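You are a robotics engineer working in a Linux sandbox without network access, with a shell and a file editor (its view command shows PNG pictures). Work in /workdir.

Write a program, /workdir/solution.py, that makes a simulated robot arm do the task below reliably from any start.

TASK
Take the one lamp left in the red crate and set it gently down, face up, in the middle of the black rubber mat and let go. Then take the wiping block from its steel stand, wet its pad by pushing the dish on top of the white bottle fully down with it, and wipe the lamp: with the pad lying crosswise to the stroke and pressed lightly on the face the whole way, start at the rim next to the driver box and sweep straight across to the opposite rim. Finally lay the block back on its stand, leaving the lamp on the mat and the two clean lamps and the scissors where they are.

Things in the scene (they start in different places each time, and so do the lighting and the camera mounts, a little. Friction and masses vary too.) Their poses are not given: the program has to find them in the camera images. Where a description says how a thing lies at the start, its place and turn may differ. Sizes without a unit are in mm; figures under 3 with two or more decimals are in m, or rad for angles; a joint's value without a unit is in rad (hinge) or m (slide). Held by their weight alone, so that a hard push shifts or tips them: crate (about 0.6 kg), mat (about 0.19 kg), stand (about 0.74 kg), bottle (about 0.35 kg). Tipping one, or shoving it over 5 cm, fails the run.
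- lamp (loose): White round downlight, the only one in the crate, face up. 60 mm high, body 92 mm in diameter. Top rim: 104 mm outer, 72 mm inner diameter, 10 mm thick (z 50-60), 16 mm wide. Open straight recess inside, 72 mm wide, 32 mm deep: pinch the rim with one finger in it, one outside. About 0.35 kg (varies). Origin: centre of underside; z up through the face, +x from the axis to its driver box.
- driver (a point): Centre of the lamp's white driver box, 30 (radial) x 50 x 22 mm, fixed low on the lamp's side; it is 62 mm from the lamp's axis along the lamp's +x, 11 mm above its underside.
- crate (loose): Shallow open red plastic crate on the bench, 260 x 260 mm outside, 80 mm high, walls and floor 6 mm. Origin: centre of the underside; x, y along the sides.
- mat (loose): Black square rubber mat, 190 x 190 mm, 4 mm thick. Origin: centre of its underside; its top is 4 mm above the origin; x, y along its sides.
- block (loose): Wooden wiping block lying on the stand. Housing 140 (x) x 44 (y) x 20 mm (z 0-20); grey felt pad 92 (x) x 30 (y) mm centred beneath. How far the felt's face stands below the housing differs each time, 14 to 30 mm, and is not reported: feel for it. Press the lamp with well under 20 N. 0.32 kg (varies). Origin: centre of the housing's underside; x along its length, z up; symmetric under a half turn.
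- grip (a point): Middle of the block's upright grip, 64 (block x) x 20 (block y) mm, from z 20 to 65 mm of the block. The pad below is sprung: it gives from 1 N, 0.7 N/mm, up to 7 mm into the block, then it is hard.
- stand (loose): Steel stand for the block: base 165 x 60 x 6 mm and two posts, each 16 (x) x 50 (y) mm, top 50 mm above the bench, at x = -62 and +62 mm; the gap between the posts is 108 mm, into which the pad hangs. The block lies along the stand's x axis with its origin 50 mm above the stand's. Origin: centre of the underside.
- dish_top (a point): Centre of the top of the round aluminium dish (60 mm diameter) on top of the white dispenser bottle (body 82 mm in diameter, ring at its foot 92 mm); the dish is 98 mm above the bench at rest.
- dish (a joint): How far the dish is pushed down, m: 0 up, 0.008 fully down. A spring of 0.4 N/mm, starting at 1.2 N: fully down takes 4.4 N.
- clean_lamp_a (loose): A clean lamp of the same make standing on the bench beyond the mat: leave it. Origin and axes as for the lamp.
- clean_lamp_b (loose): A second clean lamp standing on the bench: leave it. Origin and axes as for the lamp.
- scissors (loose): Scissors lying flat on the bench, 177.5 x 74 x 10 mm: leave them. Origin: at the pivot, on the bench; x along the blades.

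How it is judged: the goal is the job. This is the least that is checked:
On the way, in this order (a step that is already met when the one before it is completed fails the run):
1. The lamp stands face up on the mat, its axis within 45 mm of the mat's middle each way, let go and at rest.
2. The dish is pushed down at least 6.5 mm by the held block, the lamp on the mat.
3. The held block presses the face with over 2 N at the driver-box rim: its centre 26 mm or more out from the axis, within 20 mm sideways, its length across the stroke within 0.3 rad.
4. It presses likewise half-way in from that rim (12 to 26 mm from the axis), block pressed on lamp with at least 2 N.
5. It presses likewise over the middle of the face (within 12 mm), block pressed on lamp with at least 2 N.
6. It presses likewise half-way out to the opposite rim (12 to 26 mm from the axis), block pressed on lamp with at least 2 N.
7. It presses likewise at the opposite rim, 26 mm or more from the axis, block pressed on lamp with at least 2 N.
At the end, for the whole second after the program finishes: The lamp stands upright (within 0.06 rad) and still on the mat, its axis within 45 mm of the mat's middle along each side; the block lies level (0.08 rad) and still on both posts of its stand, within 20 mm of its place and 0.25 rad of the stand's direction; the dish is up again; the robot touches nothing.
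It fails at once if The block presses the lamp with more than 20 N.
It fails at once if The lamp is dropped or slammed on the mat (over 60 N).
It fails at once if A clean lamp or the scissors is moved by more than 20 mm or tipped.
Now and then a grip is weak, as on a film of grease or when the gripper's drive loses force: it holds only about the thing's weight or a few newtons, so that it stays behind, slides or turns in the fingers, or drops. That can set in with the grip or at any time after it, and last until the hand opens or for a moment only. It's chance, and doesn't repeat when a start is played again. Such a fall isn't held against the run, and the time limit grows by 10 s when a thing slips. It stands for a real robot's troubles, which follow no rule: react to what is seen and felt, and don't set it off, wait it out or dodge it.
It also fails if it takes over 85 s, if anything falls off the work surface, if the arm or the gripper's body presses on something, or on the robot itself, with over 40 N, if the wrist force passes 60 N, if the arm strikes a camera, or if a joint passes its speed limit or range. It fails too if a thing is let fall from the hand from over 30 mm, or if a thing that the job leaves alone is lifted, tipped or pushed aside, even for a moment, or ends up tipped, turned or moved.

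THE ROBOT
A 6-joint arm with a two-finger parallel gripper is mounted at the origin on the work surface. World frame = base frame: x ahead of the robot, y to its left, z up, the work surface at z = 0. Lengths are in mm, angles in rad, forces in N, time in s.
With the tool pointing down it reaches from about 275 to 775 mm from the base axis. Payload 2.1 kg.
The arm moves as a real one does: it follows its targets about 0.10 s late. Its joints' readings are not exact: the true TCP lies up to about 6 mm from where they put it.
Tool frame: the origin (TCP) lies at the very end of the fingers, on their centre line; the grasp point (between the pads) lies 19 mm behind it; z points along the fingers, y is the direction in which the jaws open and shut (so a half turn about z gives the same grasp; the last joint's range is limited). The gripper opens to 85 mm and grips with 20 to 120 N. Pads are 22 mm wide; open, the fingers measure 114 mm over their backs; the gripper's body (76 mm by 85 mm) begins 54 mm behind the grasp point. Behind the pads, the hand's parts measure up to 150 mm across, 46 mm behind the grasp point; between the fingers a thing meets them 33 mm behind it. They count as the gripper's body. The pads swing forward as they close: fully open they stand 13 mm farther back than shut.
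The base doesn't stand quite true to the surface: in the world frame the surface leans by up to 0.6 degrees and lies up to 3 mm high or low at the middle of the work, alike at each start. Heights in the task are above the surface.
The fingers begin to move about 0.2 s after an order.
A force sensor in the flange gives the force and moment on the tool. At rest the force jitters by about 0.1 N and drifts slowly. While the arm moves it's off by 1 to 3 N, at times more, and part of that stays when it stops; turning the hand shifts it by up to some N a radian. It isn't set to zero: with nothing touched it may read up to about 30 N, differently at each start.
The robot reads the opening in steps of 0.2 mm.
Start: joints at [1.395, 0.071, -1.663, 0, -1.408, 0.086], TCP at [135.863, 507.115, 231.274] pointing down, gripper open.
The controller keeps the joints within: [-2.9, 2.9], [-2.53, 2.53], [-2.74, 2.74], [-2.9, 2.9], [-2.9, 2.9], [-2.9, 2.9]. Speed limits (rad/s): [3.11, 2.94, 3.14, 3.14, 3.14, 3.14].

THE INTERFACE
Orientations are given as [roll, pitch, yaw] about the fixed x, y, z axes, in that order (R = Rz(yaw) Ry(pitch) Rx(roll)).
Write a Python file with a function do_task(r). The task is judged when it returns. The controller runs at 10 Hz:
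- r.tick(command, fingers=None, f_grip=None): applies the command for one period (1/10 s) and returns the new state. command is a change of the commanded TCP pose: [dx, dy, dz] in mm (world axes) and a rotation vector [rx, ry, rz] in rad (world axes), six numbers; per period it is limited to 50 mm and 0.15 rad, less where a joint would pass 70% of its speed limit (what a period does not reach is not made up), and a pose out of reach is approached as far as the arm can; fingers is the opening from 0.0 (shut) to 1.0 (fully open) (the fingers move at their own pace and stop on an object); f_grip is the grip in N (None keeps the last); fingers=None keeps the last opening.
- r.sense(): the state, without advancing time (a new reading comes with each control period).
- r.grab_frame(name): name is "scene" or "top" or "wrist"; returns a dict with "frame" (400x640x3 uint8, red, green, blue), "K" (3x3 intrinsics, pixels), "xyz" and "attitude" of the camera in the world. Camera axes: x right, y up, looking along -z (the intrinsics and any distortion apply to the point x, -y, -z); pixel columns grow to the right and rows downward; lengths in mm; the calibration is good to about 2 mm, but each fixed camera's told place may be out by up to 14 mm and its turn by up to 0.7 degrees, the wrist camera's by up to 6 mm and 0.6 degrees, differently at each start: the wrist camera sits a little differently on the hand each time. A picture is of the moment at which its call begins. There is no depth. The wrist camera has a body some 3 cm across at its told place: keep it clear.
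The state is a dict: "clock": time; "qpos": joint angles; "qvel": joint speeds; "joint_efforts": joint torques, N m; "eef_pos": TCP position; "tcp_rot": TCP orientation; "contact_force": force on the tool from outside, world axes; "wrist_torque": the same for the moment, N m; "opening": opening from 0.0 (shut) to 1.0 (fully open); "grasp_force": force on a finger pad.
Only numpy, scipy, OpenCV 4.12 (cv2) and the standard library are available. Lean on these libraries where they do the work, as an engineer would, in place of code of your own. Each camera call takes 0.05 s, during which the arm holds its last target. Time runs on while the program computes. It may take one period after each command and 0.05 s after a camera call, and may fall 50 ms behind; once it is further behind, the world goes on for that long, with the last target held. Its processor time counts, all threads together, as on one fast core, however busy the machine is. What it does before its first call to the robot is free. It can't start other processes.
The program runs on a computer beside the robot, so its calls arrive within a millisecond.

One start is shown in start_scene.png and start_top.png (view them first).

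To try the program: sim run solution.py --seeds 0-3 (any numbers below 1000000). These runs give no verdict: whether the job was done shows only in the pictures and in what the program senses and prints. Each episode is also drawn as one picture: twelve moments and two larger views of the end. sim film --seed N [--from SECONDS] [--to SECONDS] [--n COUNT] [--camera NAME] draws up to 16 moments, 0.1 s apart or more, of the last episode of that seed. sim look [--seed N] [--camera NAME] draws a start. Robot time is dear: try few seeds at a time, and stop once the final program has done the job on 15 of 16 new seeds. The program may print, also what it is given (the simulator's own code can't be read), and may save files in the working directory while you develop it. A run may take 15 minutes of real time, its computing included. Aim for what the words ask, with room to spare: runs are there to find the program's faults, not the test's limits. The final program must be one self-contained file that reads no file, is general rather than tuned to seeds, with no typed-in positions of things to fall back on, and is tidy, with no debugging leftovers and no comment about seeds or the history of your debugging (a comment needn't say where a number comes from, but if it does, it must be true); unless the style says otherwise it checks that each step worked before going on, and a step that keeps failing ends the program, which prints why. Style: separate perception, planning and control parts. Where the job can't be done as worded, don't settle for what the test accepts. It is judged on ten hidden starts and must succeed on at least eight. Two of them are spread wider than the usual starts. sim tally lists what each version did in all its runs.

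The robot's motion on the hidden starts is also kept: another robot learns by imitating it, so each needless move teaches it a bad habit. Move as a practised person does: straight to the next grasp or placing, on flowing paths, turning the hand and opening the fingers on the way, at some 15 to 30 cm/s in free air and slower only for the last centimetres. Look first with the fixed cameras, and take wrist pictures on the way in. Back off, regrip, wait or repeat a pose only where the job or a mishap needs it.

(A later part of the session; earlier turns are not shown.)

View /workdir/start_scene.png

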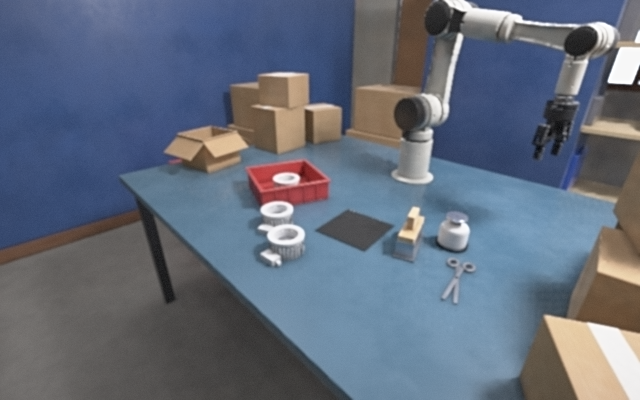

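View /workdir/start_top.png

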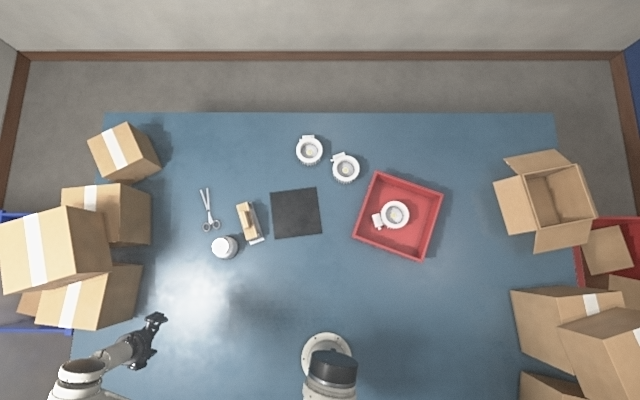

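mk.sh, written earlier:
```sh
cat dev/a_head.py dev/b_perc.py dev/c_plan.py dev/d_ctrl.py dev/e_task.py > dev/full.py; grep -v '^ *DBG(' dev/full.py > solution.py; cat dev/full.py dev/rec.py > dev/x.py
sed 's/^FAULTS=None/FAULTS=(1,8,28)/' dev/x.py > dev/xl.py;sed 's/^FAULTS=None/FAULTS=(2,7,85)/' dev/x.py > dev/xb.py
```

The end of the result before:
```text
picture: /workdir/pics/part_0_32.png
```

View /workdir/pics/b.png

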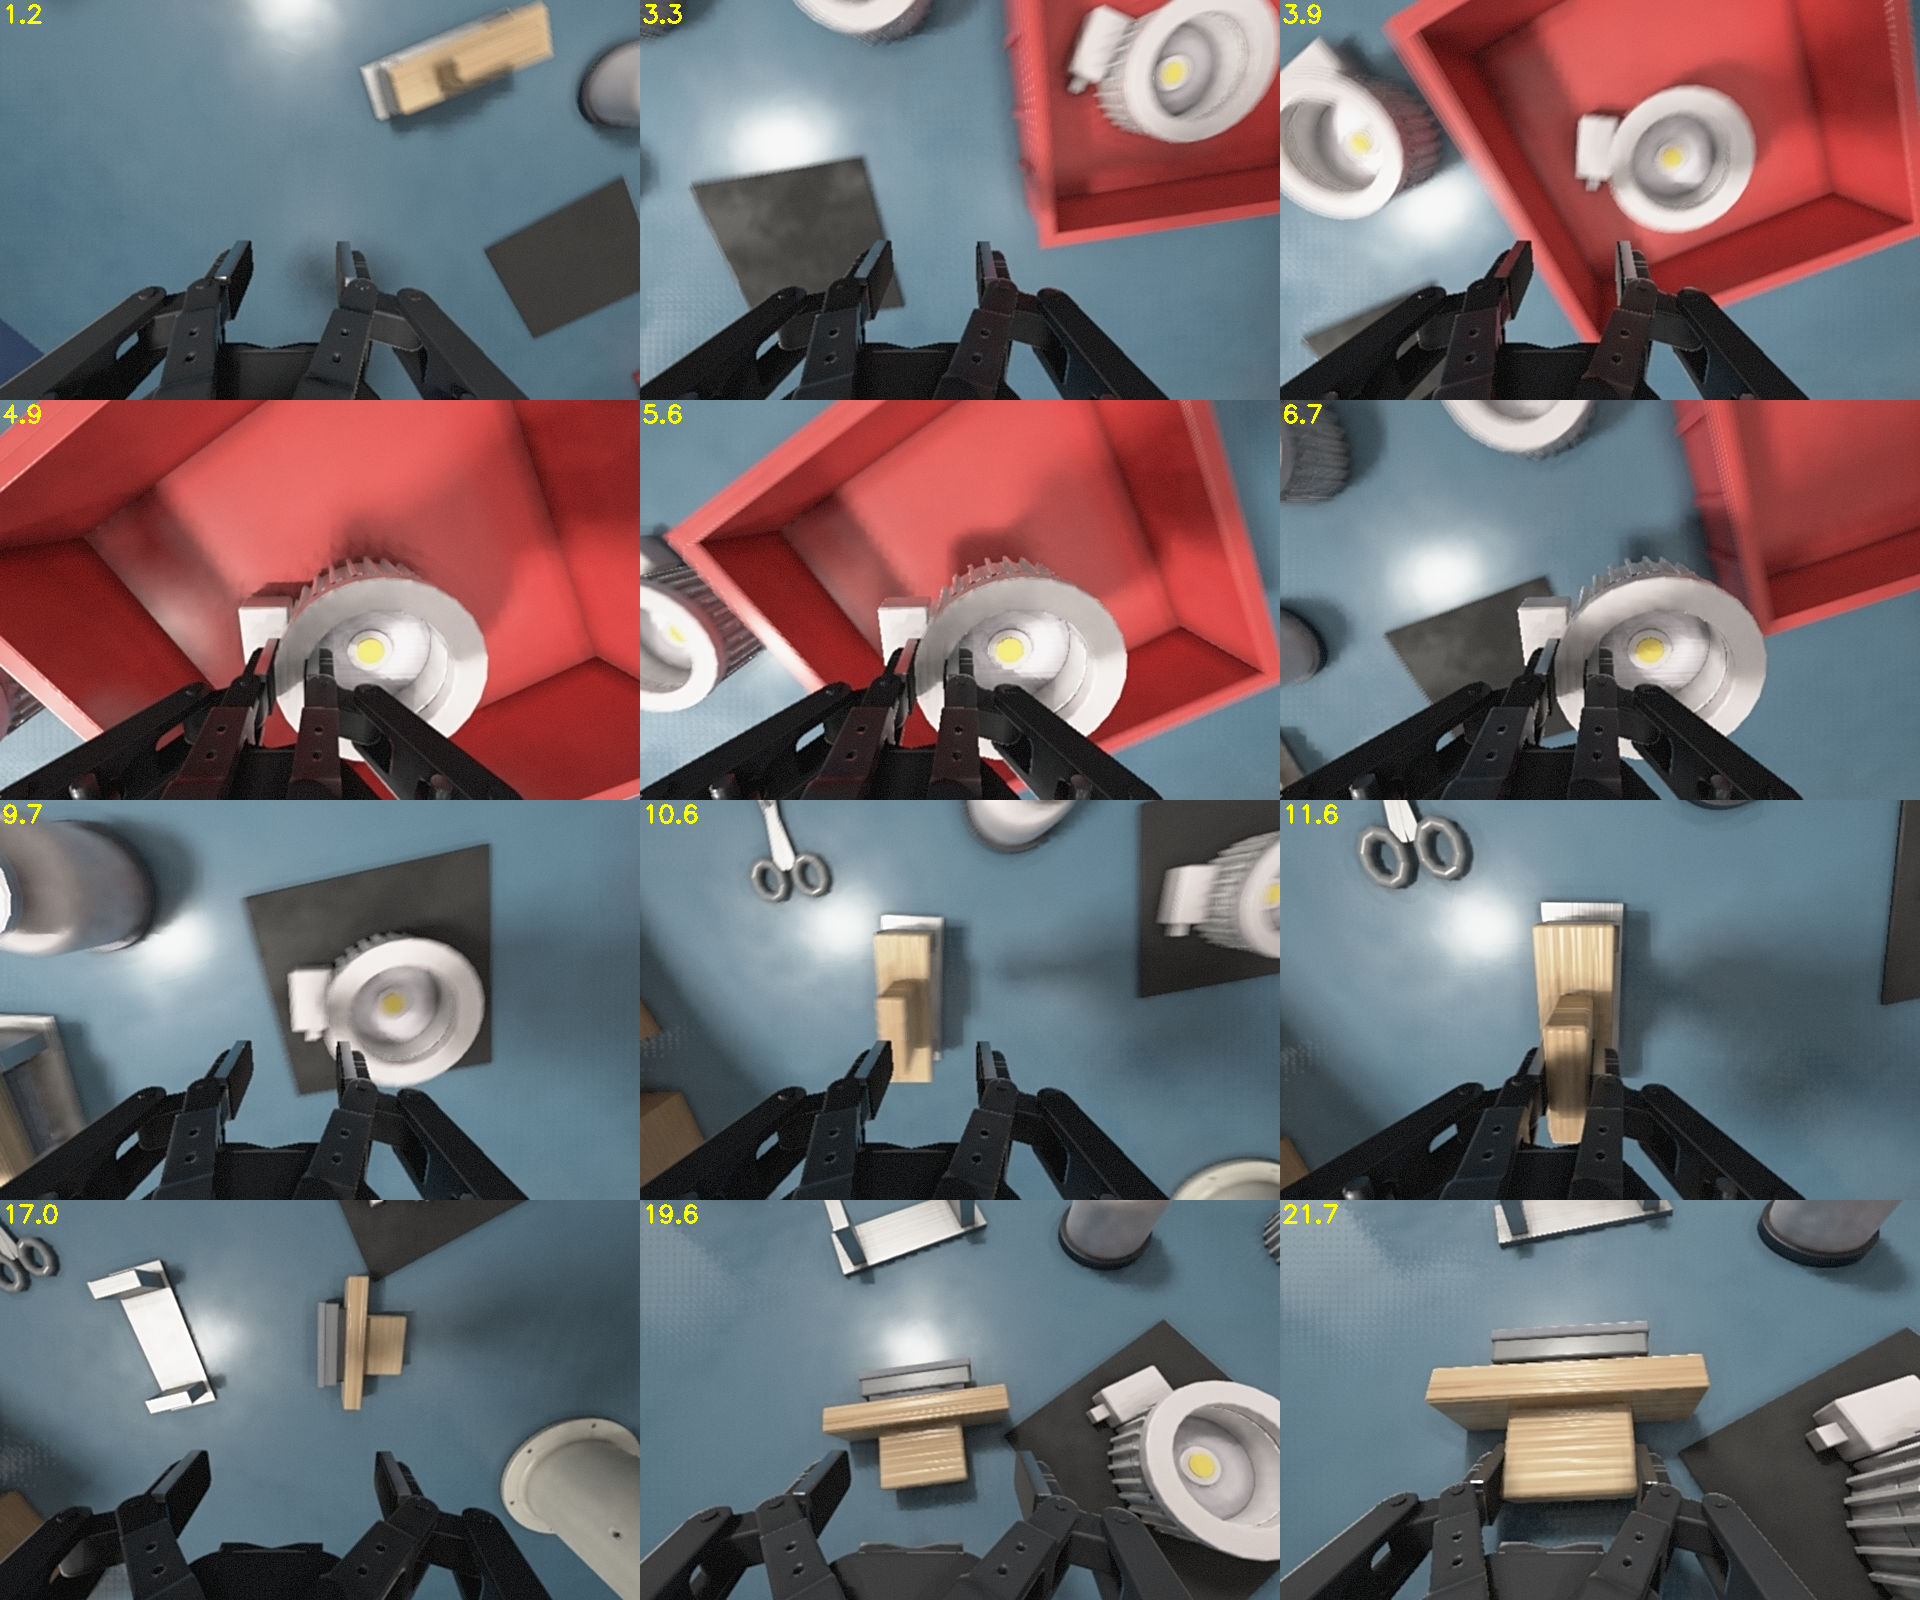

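```bash
cd /workdir && cat > /tmp/e12.py <<'E'
from ed import Ed
e=Ed('d_ctrl.py')
e.between('''    def settle(self):''','''    def brake(self):''','''    def is_off_target(self):
        return np.abs((target_for(self.tool) - self.target) * AS_MM).max() > 1.5

    def take_stock(self):
        """At rest, write off any motion that the controller left out."""
        if self.is_off_target():
            self.target = target_for(self.tool)

    def settle(self):
        self.finish()
        self.step()
        if self.is_off_target():
            self.step()
            self.step()
            self.take_stock()

''')
e.r('''        self.free_forces, self.left_contact = [], self.time + 3.5 * PERIOD
        if abs(self.gap - width)''','''        self.take_stock()
        self.free_forces, self.left_contact = [], self.time + 3.5 * PERIOD
        if abs(self.gap - width)''')
e.r('''            if self.gap > min(before + 8, gap - 2):
                return
''','''            if self.gap > min(before + 8, gap - 2):
                return self.take_stock()
''')
e.r('''        self.strokes = []
        self.play([Stroke((np.mean(levels) - self.target[2]) * UP, 0.0, 2 * PERIOD)])
''','''        coming_to = self.height - 6.0 * PERIOD
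        self.strokes = []
        self.play([Stroke((np.mean(levels) - coming_to) * UP, 0.0, 2 * PERIOD)])
''')
e.r('''            if felt > 7:
                levels = [self.height + 3] * 3
''','''            if felt > 7:
                levels = [self.height + 4] * 3
''')
e=Ed('e_task.py')
e.r("80.0, 4.3, 65.0","80.0, 4.1, 65.0")
E
PYTHONPATH=dev python3 /tmp/e12.py && sh dev/mk.sh; python3 - <<'E'
import pickle,glob,numpy as np
# command sum vs measured offset at rest
for f in glob.glob('/workdir/data/b7/r_*.pkl')+glob.glob('/workdir/data/r_*.pkl'):
    T=pickle.load(open(f,'rb'))['ticks'];p=T[0][2]['eef_pos']-0*T[0][0][:3];out=[]
    for i,(c,fi,s) in enumerate(T):
        p=p+c[:3]
        if i>3 and all(np.abs(T[j][0]).max()<1e-3 for j in (i,i-1,i-2)) and (i+1==len(T) or np.abs(T[i+1][0]).max()>1e-3): out.append('%.1f:%s'%(s['clock'],np.round(s['eef_pos']-p,1)))
    print(f[-12:],*out)
E
```

```text
19703184.pkl 4.6:[ 0.3 -0.1  1.4] 10.8:[0.6 0.2 1.5]
19699032.pkl 5.2:[ 0.4 -0.1  1.4] 11.9:[0.3 0.7 1.4]
19695158.pkl 4.8:[0.4 0.1 1.1] 10.2:[0.5 0.3 1.3]
19696911.pkl 4.7:[0.4 0.  1.3] 10.1:[0.5 0.3 1.6]
19899123.pkl 4.6:[0.5 0.2 1.2] 10.5:[0.5 0.6 1.5] 14.1:[0.3 0.5 0.6] 20.0:[0.2 0.4 0.7] 28.8:[0.2 0.6 0.8]
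19910535.pkl 4.9:[0.4 0.2 1.4] 11.6:[0.4 0.5 1.4] 15.1:[0.1 0.3 0.5] 19.6:[26.9 17.5 25.5] 21.7:[35.  15.8 24.9] 24.7:[33.4 13.6 22.4] 28.2:[33.7 13.5 21.8] 38.8:[33.6 13.7 21.9]
```

```bash
cd /workdir && cat > /tmp/e13.py <<'E'
from ed import Ed
e=Ed('d_ctrl.py')
e.between('''    def is_off_target(self):''','''    def brake(self):''','''    def take_stock(self):
        """At rest, write off any motion that the controller left out."""
        self.target = target_for(self.tool)

    def settle(self):
        self.finish()
        self.step()
        self.step()
        self.take_stock()

''')
e=Ed('e_task.py')
e.r("80.0, 4.1, 65.0","80.0, 4.0, 65.0")
E
PYTHONPATH=dev python3 /tmp/e13.py && sh dev/mk.sh; mv data/r_*.pkl data/b7/; sim run dev/x.py --seeds 38-40,101 2>&1 | grep -v "track"
```

```text
seed 38: ran (23.15 s, 0.05 s of it while the program computed)
  peaks (forces smoothed over 0.04 s; joint_speed as a share of its limit): {'wrist_N': 14.42, 'joint_speed': 0.29}
  printed:
         0.7 look mat [425.5 118.3   5.4] [ -4.5 -10.2   5.4] 1.00 0.68
         3.1 look lamp [ 382.8 -331.4   13.3] [-4.4 -3.8  3.5] 0.93 0.84
         3.8 look lamp [ 382.4 -330.6   11.2] [-0.4  0.8 -2.1] 0.98 0.96
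         6.8 look mat [422.3 116.9   1.1] [-3.2 -1.5 -4.3] 0.98 0.55
      8.8 s  the lamp is on the mat
         9.4 look lamp [422.5 116.5   8.2] [ 0.5 -0.7 -0. ] 0.93 0.60
         10.2 look block [329.9 340.7  54.2] [3.6 2.4 0. ] 0.86 0.74
         10.3 look block [330.2 341.1  54.2] [0.3 0.5 0. ] 0.87 0.75
     13.8 s  the dish is pushed home: it and the pad gave 17 mm; the pad stands out 25 mm
         16.7 driver 55.18 -4.17 -1.38
         16.7 squeeze 3.29 10.62
     18.5 s  the lamp is wiped with 2.9 to 4.3 N
         18.8 look lamp [422.8 116.5   9. ] [ 0.3 -0.   0.8] 0.98 0.45
         21.8 look block [329.  340.5  54.2] [-1.1 -0.1  0. ] 0.87 0.77
     21.8 s  the block is back on its stand
    /workdir/data/r_1799220038836.pkl
seed 39: ran (23.0 s, 0.05 s of it while the program computed)
  peaks (forces smoothed over 0.04 s; joint_speed as a share of its limit): {'wrist_N': 13.2, 'joint_speed': 0.32}
  printed:
         0.8 look mat [432.9 173.4   6.9] [2.  5.5 6.9] 1.00 0.68
         3.0 look lamp [ 564.4 -192.4   13.7] [-4.2 -5.1  3.9] 0.82 0.77
         3.6 look lamp [ 563.1 -192.2   12.4] [-1.3  0.2 -1.3] 0.98 1.00
      8.6 s  the lamp is on the mat
         9.2 look lamp [432.3 172.9   8.1] [ 0.1 -0.3  0.2] 0.94 0.61
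         9.8 look block [403.9 362.8  54.1] [ 3.1 -0.8  0. ] 0.83 0.62
     13.7 s  the dish is pushed home: it and the pad gave 15 mm; the pad stands out 30 mm
         16.6 driver 54.63 -8.95 -1.86
         16.6 squeeze 6.24 10.47
     18.4 s  the lamp is wiped with 3.2 to 4.5 N
         18.8 look lamp [432.7 172.7   8.7] [ 0.4 -0.2  0.6] 0.98 0.40
         21.6 look block [402.8 362.8  54.1] [-1.1  0.5  0. ] 0.93 0.71
     21.6 s  the block is back on its stand
    /workdir/data/r_1799220039335.pkl
seed 40: ran (22.61 s, 0.06 s of it while the program computed)
  peaks (forces smoothed over 0.04 s; joint_speed as a share of its limit): {'wrist_N': 11.62, 'joint_speed': 0.28}
  printed:
         3.2 look lamp [ 506.  -276.4   10.7] [19.9  0.   4.7] 0.55 0.73
         3.8 look lamp [ 506.2 -275.1    9.8] [ 0.2  1.3 -0.9] 0.56 0.94
         6.3 look mat [570.2  85.6   4.7] [-1.   9.5  0.9] 0.94 0.40
      8.3 s  the lamp is on the mat
         8.9 look lamp [569.4  87.8   9.5] [-0.6  2.3  2. ] 0.73 0.46
         9.0 look block [680.  238.3  56.9] [1.9 6.5 1.5] 0.84 0.72
         9.6 look block [682.6 237.1  56.9] [ 2.6 -1.2  0. ] 0.92 0.75
     13.6 s  the dish is pushed home: it and the pad gave 16 mm; the pad stands out 20 mm
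         14.5 look lamp [571.4  83.7   9.5] [ 2.  -4.1  0. ] 0.70 0.88
         16.4 driver 57.18 -9.98 -1.84
         16.4 squeeze 1.83 10.79
     18.2 s  the lamp is wiped with 3.7 to 4.6 N
         18.4 look lamp [569.1  85.2   8.9] [-2.2  1.5 -0.6] 0.91 0.39
         21.3 look block [679.5 238.3  56.9] [-2.6  1.2  0. ] 0.92 0.73
     21.3 s  the block is back on its stand
    /workdir/data/r_1799220047315.pkl
seed 101: ran (24.72 s, 0.07 s of it while the program computed)
  peaks (forces smoothed over 0.04 s; joint_speed as a share of its limit): {'wrist_N': 9.8, 'joint_speed': 0.28}
  printed:
         3.5 look lamp [ 444.5 -401.7   13.5] [ 0.2 -0.7  7.5] 0.88 0.75
         4.1 look lamp [ 442.6 -401.    11.7] [-1.9  0.7 -1.7] 1.00 1.00
         6.8 look mat [564.5 -40.    2.6] [-0.4  0.3 -3.1] 1.00 0.59
      8.6 s  the lamp is on the mat
         9.2 look lamp [563.8 -40.6   9.6] [-0.7 -0.6 -0.4] 0.89 0.52
         10.2 look block [465.4 389.2  55.6] [3.7 0.2 0. ] 0.81 0.71
         10.9 look block [468.2 391.6  55.6] [2.9 2.4 0. ] 0.93 0.66
     14.6 s  the dish is pushed home: it and the pad gave 16 mm; the pad stands out 30 mm
         15.4 look lamp [564.8 -41.6  11.1] [ 1.1 -1.   1.5] 0.66 0.46
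         17.5 driver 50.73 -8.41 -1.72
         17.5 squeeze 5.49 9.74
     19.3 s  the lamp is wiped with 3.1 to 4.2 N
         19.6 look lamp [564.6 -40.   10.3] [-0.2  1.5 -0.8] 0.98 0.46
         23.4 look block [466.5 391.4  55.6] [-1.4 -0.1  0. ] 0.81 0.75
     23.4 s  the block is back on its stand
    /workdir/data/r_1799220041462.pkl
seed 38 drawn, picture: /workdir/pics/film_95_38.png
seed 39 drawn, picture: /workdir/pics/film_95_39.png
seed 40 drawn, picture: /workdir/pics/film_95_40.png
seed 101 drawn, picture: /workdir/pics/film_95_101.png
4 run
```

```bash
cd /workdir && python3 dev/ws.py data/r_1799220047315.pkl 2 16; python3 dev/plot.py data/r_17992200*.pkl; cat dev/lib.py
```

View /workdir/pics/b.png

View /workdir/pics/a.png

```text
exec(open('dev/full.py').read()+open('dev/viz.py').read())
import glob,pickle,time,sys
np.set_printoptions(precision=1,suppress=True,linewidth=250)
V=lambda s:View(s['frame'],s['K'],pose_from_angles(s['xyz'],s['attitude']))
told=pose_from_angles((80.19,15.91,-141.93),(2.8268,-.0002,1.5716))
def wrists(f):
    d=pickle.load(open(f,'rb'));W=[x for x in d['shots'] if x[0]=='wrist'];mount=calibrate_mount(W[0][1]['frame'],W[0][1]['K'],told);o=[]
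    for n,w,s in W[1:]:
        tool=pose_from_angles(w['xyz'],w['attitude'])@np.linalg.inv(told)
        v=View(w['frame'],w['K'],tool@mount,[(tool,hand_solids(s['opening']*85))]);v.tool=tool;v.s=s;o.append(v)
    return d,o
def DBG(*a): print('    ',*a)
```

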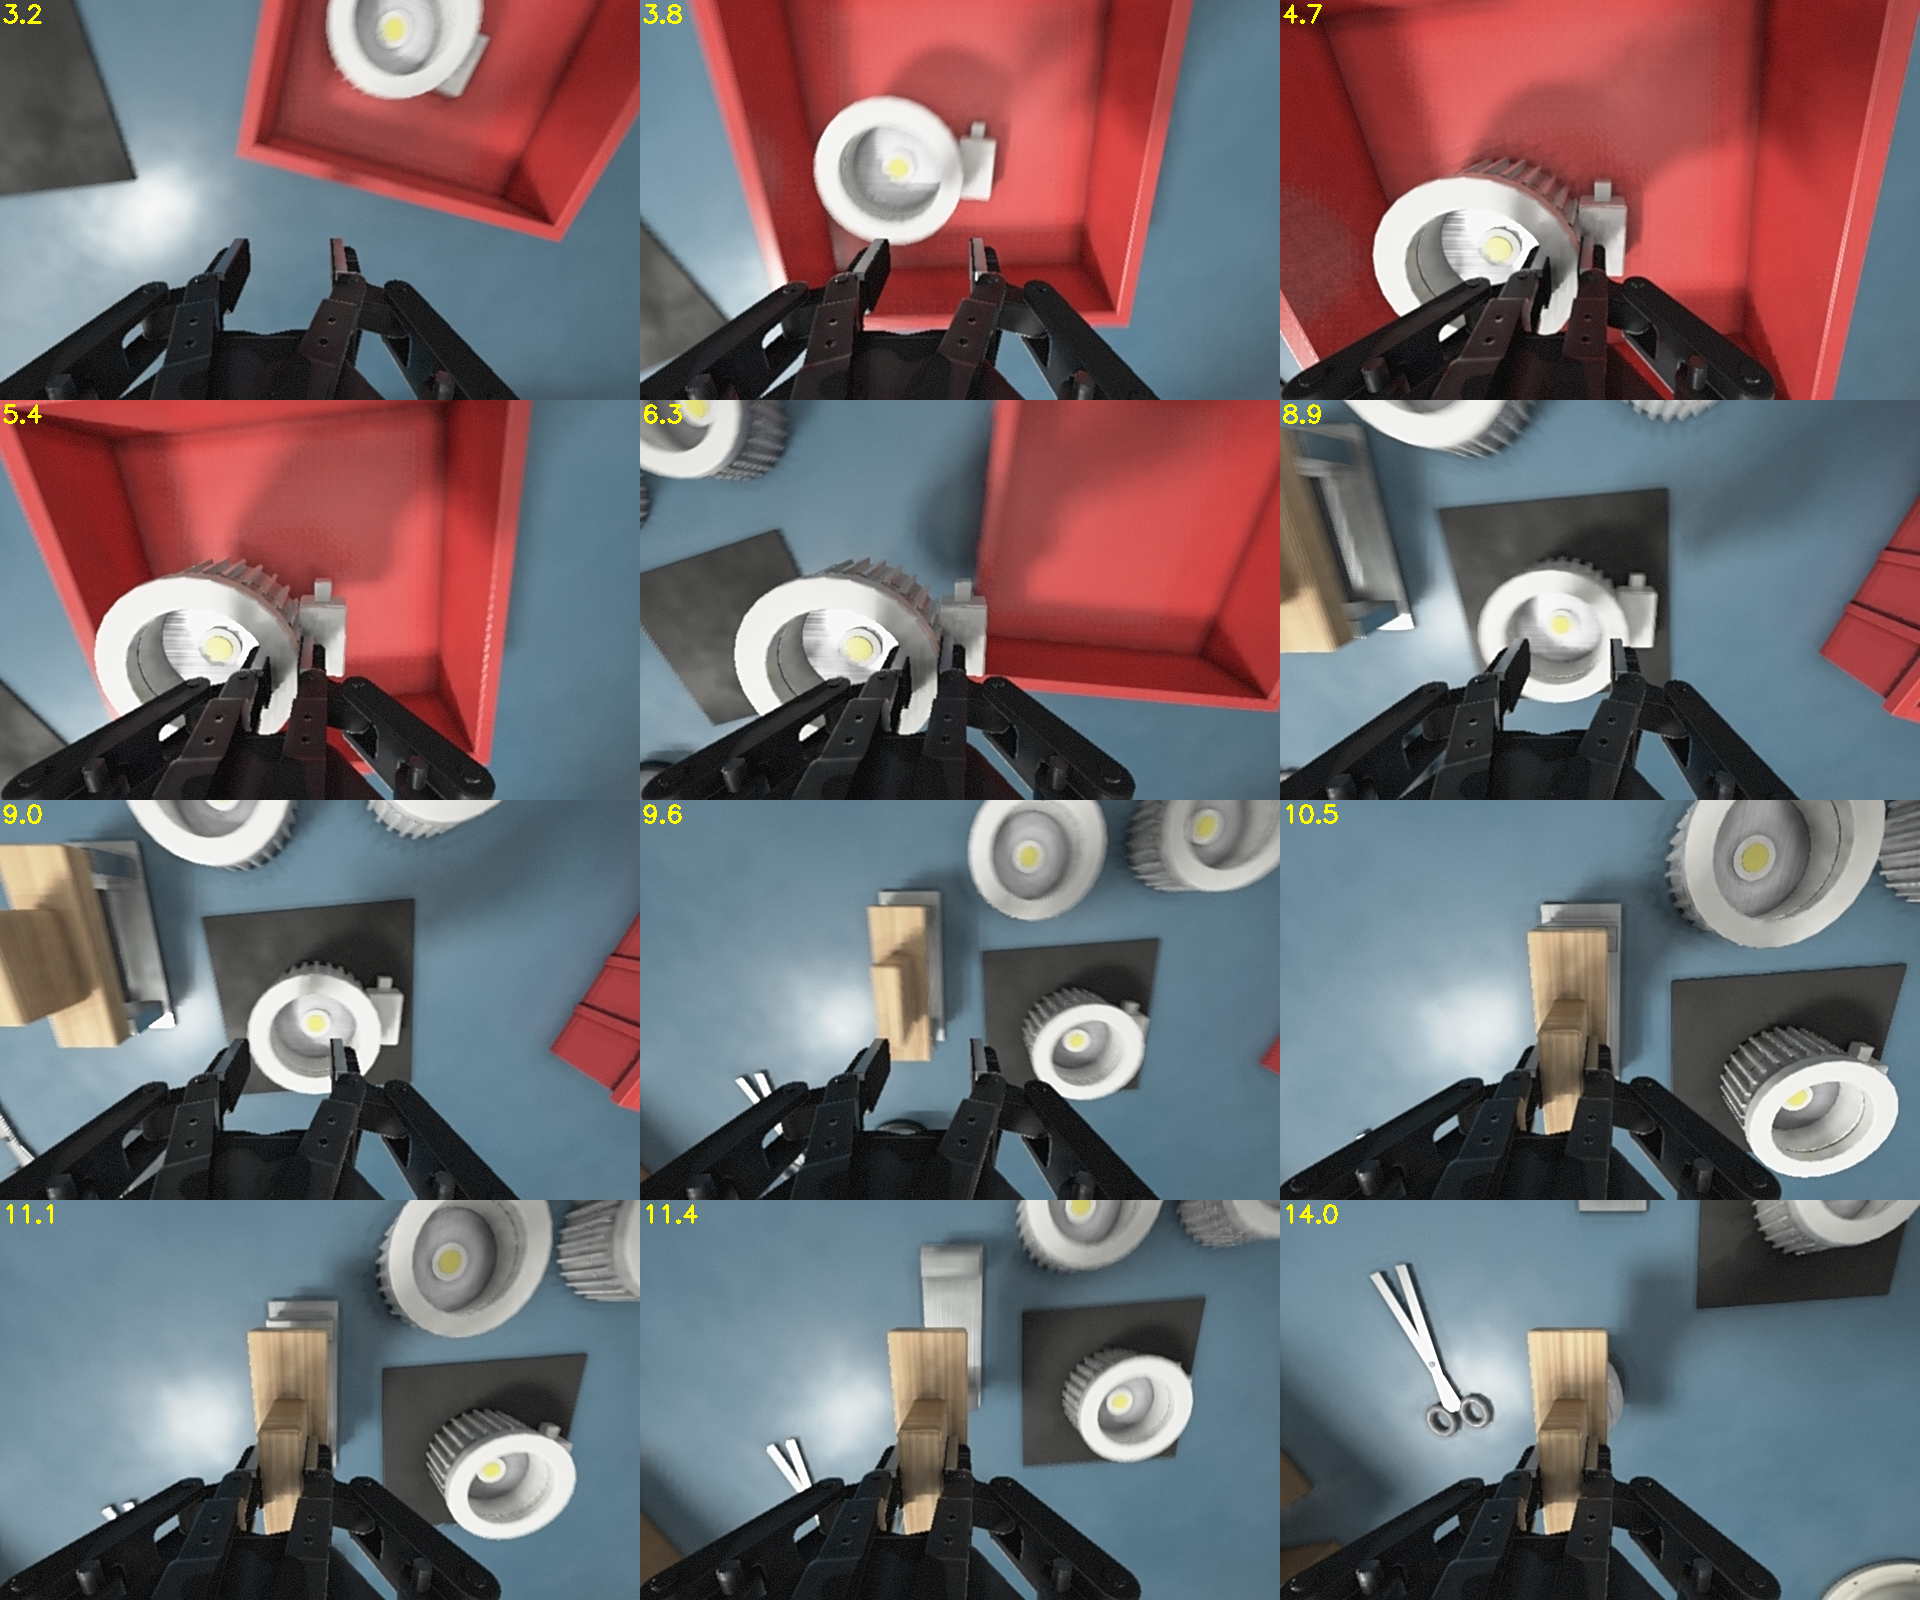

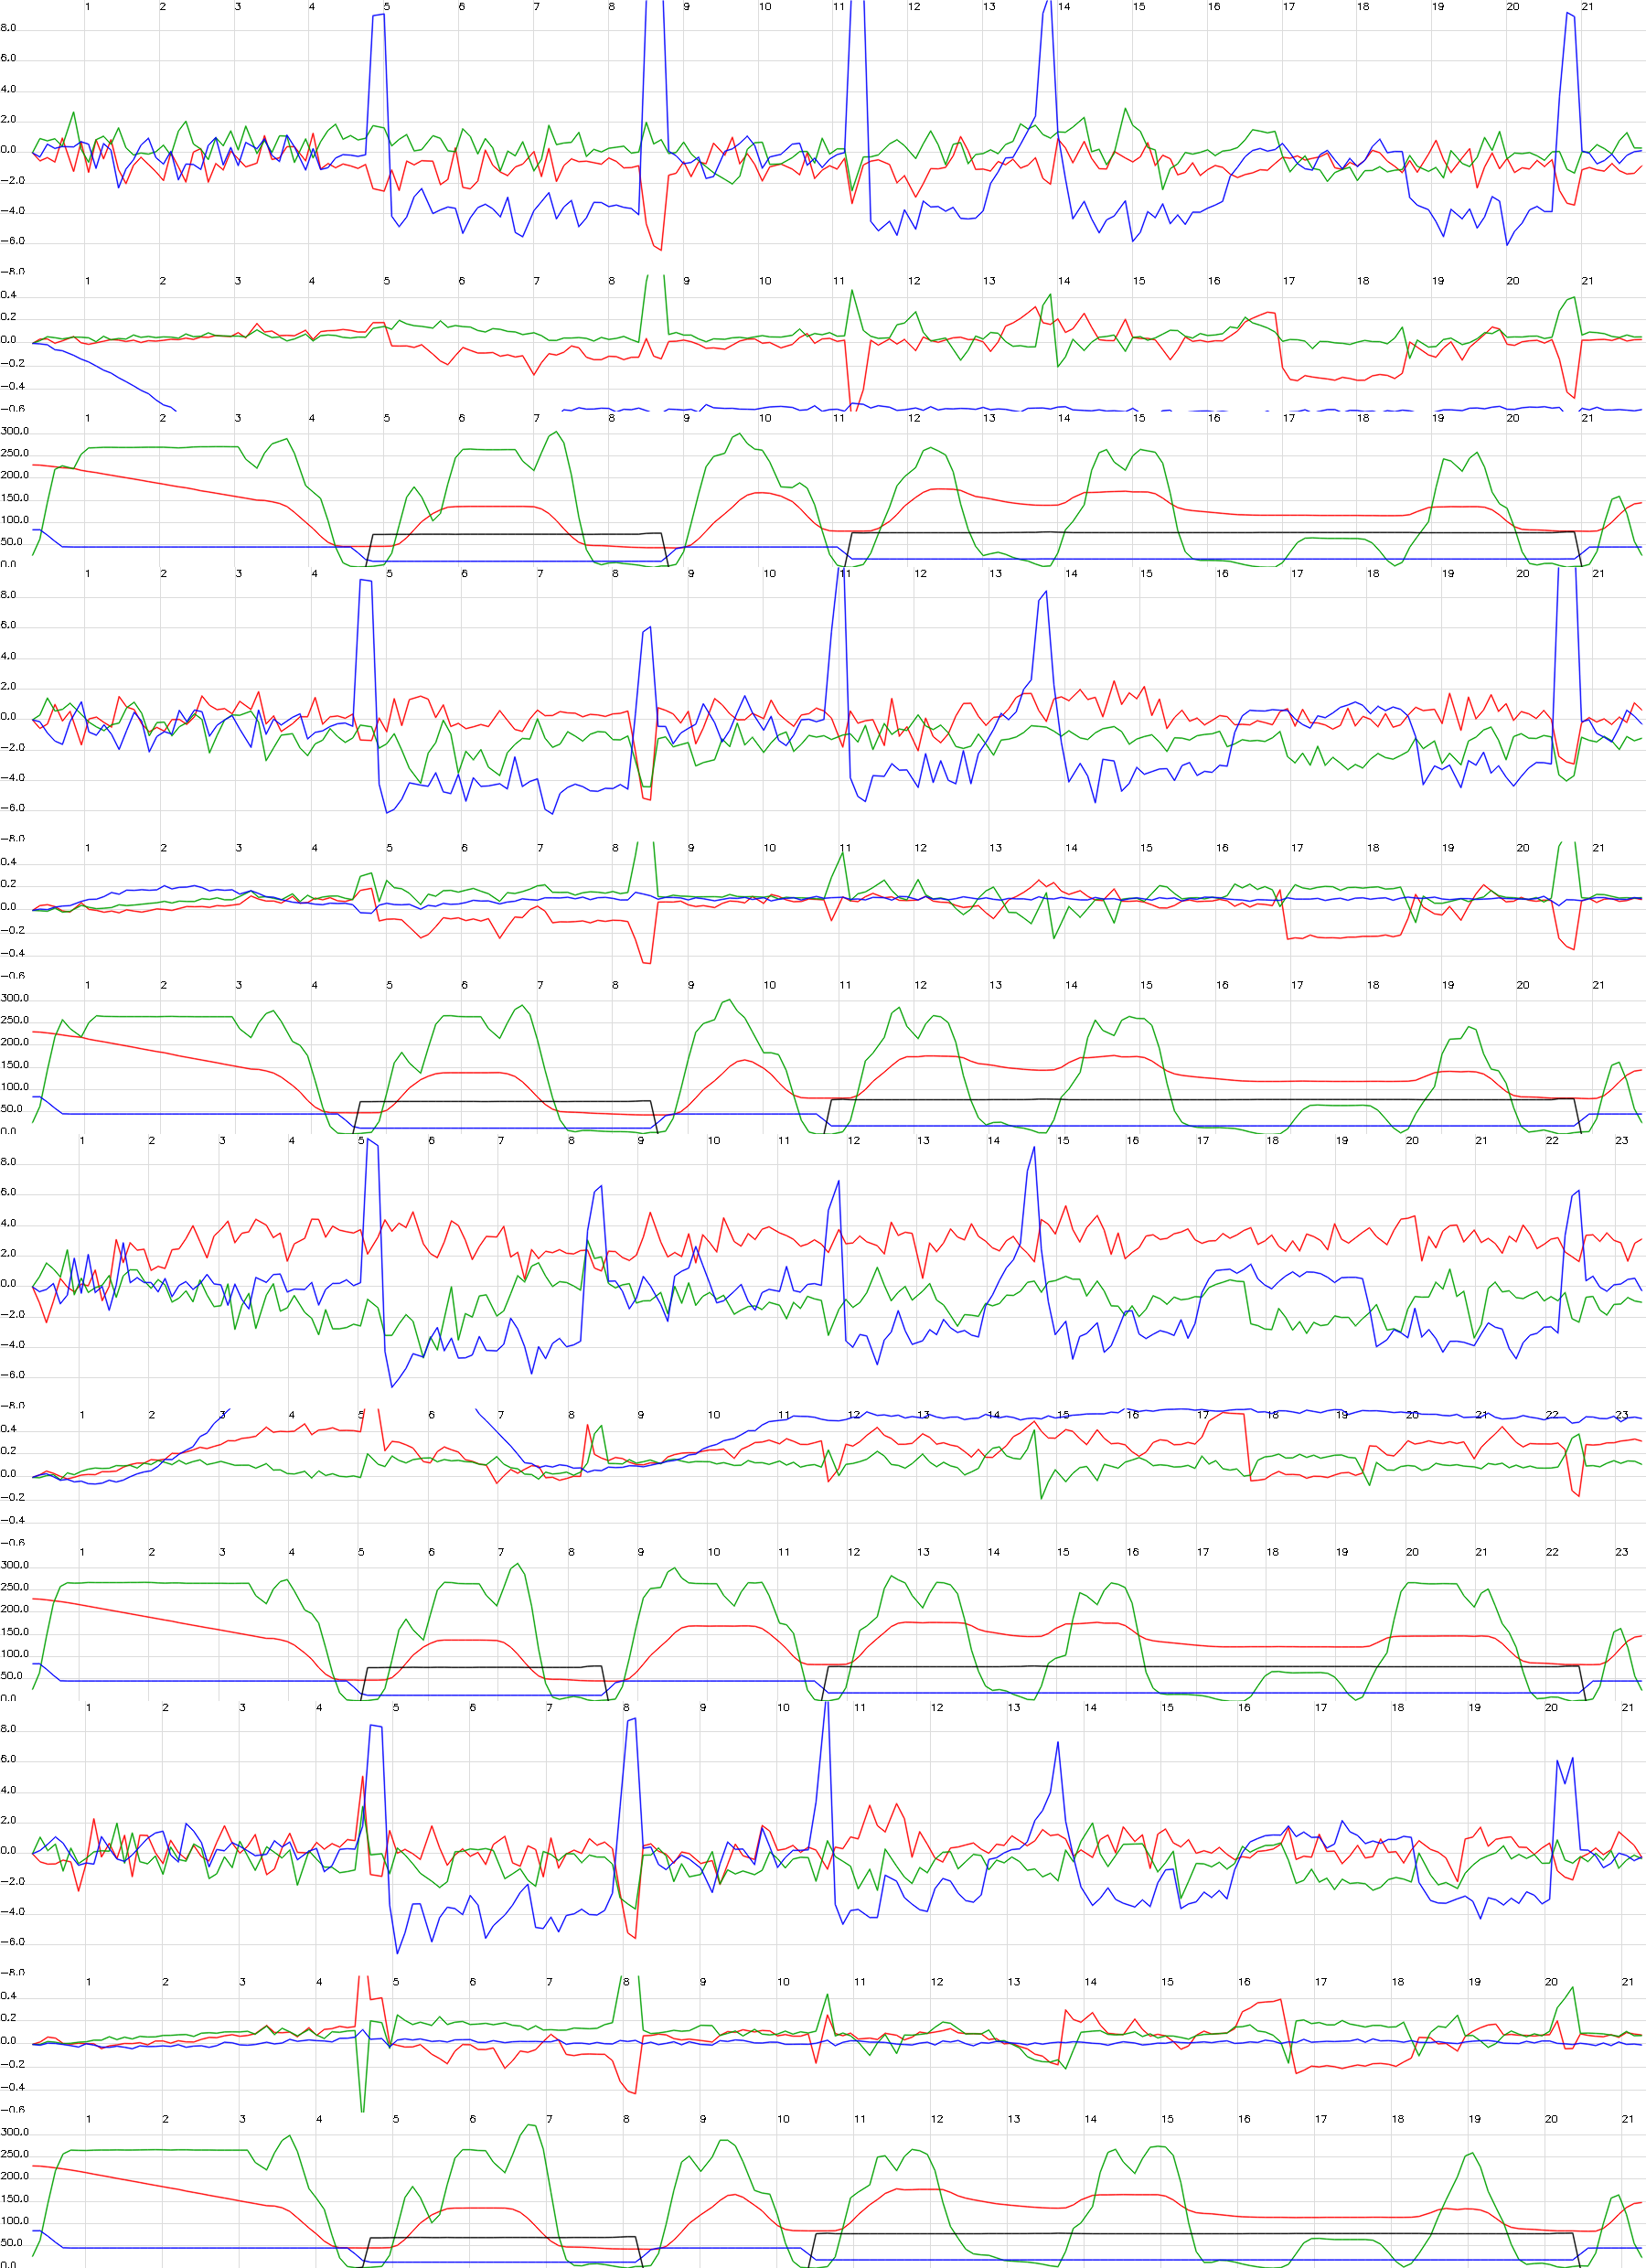

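```bash
cd /workdir && cat dev/viz.py; cat > /tmp/t.py <<'E'
exec(open('dev/lib.py').read())
d,W=wrists('data/r_1799220047315.pkl');ims=[]
for v,p in ((W[0],(506,-276.4,10.7)),(W[1],(506.2,-275.1,9.8)),(W[5],(569.4,87.8,9.5))):
    pose,s=fit_pose(v,RIM,make_pose(p),LEVEL);w,px,n=v.outline(RIM,pose);off,st,dk=nearest_edges(v.image,px,n,2)
    print(pose[:3,3],s,(st>.25).mean(),(np.abs(off)<1).mean(),(np.abs(off)<1.5).mean());print(off)
    c=px.mean(0).astype(int);im=cv2.resize(v.image,None,fx=4,fy=4,interpolation=cv2.INTER_CUBIC)
    for q,o,t in zip(px,off,st): cv2.circle(im,tuple(np.int32(q*4+1.5)),2,(0,255,0) if abs(o)<1 and t>.25 else (0,0,255),-1)
    im=np.pad(im,((400,400),(400,400),(0,0)));ims.append(im[c[1]*4+60:c[1]*4+740,c[0]*4+60:c[0]*4+740])
cv2.imwrite('pics/a.png',np.hstack(ims)[...,::-1])
E
python3 /tmp/t.py
```

View /workdir/pics/a.png

```text
import numpy as np,cv2
def draw(im,view,shape,pose,k,col=(255,0,0)):
    _,px,_=view.outline(shape,pose)
    for p in px: cv2.circle(im,tuple(np.int32((p+.5)*k*8-4)),8,col,-1,cv2.LINE_AA,3)
def big(view,k): return cv2.resize(view.image,None,fx=k,fy=k,interpolation=cv2.INTER_CUBIC)
def sheet(ims,n,f):
    while len(ims)%n: ims.append(np.zeros_like(ims[0]))
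    cv2.imwrite(f,np.vstack([np.hstack(ims[i:i+n]) for i in range(0,len(ims),n)])[...,::-1])
[ 506.  -276.    12.4] 0.5555555555555556 0.7936507936507936 0.5396825396825397 0.6349206349206349
[-2.5 -0.2 -0.1 -2.5 -2.5 -2.5 -0.4 -2.5 -2.5 -2.5 -2.5 -2.5 -2.2 -1.9 -2.  -1.8 -0.6 -0.2  0.   0.6  0.2  0.5  0.1  0.7  1.   0.9  0.7 -0.   0.1 -0.7  0.8 -1.7 -2.5 -2.5 -0.3  0.4 -1.5  0.1  0.4  1.1 -1.5  1.7  0.4  1.9  2.3  1.7  1.2 -0.6 -0.2
 -0.1 -0.1  0.1 -0.1 -0.2 -0.3  1.8 -1.   1.2 -1.1 -1.3  0.4  0.3 -0. ]
[ 506.3 -275.3    9.8] 0.5769230769230769 0.819047619047619 0.49523809523809526 0.6476190476190476
[-0.4  0.2  0.   0.  -0.1 -0.6 -0.7 -1.2 -1.8 -2.2 -2.5 -2.5 -2.5 -2.5 -2.5 -2.5 -2.5 -1.3  0.9 -2.5 -2.5 -2.5 -2.5 -2.5 -2.5 -1.7 -1.2 -1.1 -0.4 -0.5 -0.3 -0.1  0.9  0.9  0.3 -0.1  1.   1.4  0.1 -0.1 -1.2 -1.7 -1.7 -1.9 -1.9 -2.  -1.9 -1.9 -2.
 -1.8 -2.4 -1.5 -1.9 -0.7 -0.8 -0.6 -0.4 -1.5  0.3  0.1 -0.1 -0.4 -0.3  0.3  0.3  0.6  0.6  0.8  1.2  0.8  1.1  0.6  0.9  1.7  1.2  0.9  1.8  0.9  0.7  0.5  0.8  0.   0.8 -0.3  0.2  0.4  0.2 -0.2  0.4 -1.5 -0.4 -1.3 -2.   2.5 -0.1 -1.9  1.1  1.2
 -1.4 -0.4 -1.1 -1.2 -1.5 -1.5  2.2]
[569.4  87.6  10.1] 0.7254901960784313 0.9019607843137255 0.5098039215686274 0.7647058823529411
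[-0.6 -0.5 -1.3 -1.6 -1.9 -2.4 -2.3 -2.5 -2.5 -2.5 -2.5 -1.2 -1.  -1.2 -1.  -1.2 -1.2 -0.4 -1.6 -0.4 -0.9  0.7 -0.1 -0.   0.2  0.1  0.5 -0.1  0.  -0.  -0.3  0.   0.6  0.7  0.8  1.4  1.   1.1  1.8  1.2  0.7 -1.7  1.   1.1 -1.2 -1.6 -1.2 -1.1 -0.7
 -0.8 -0.8]
```

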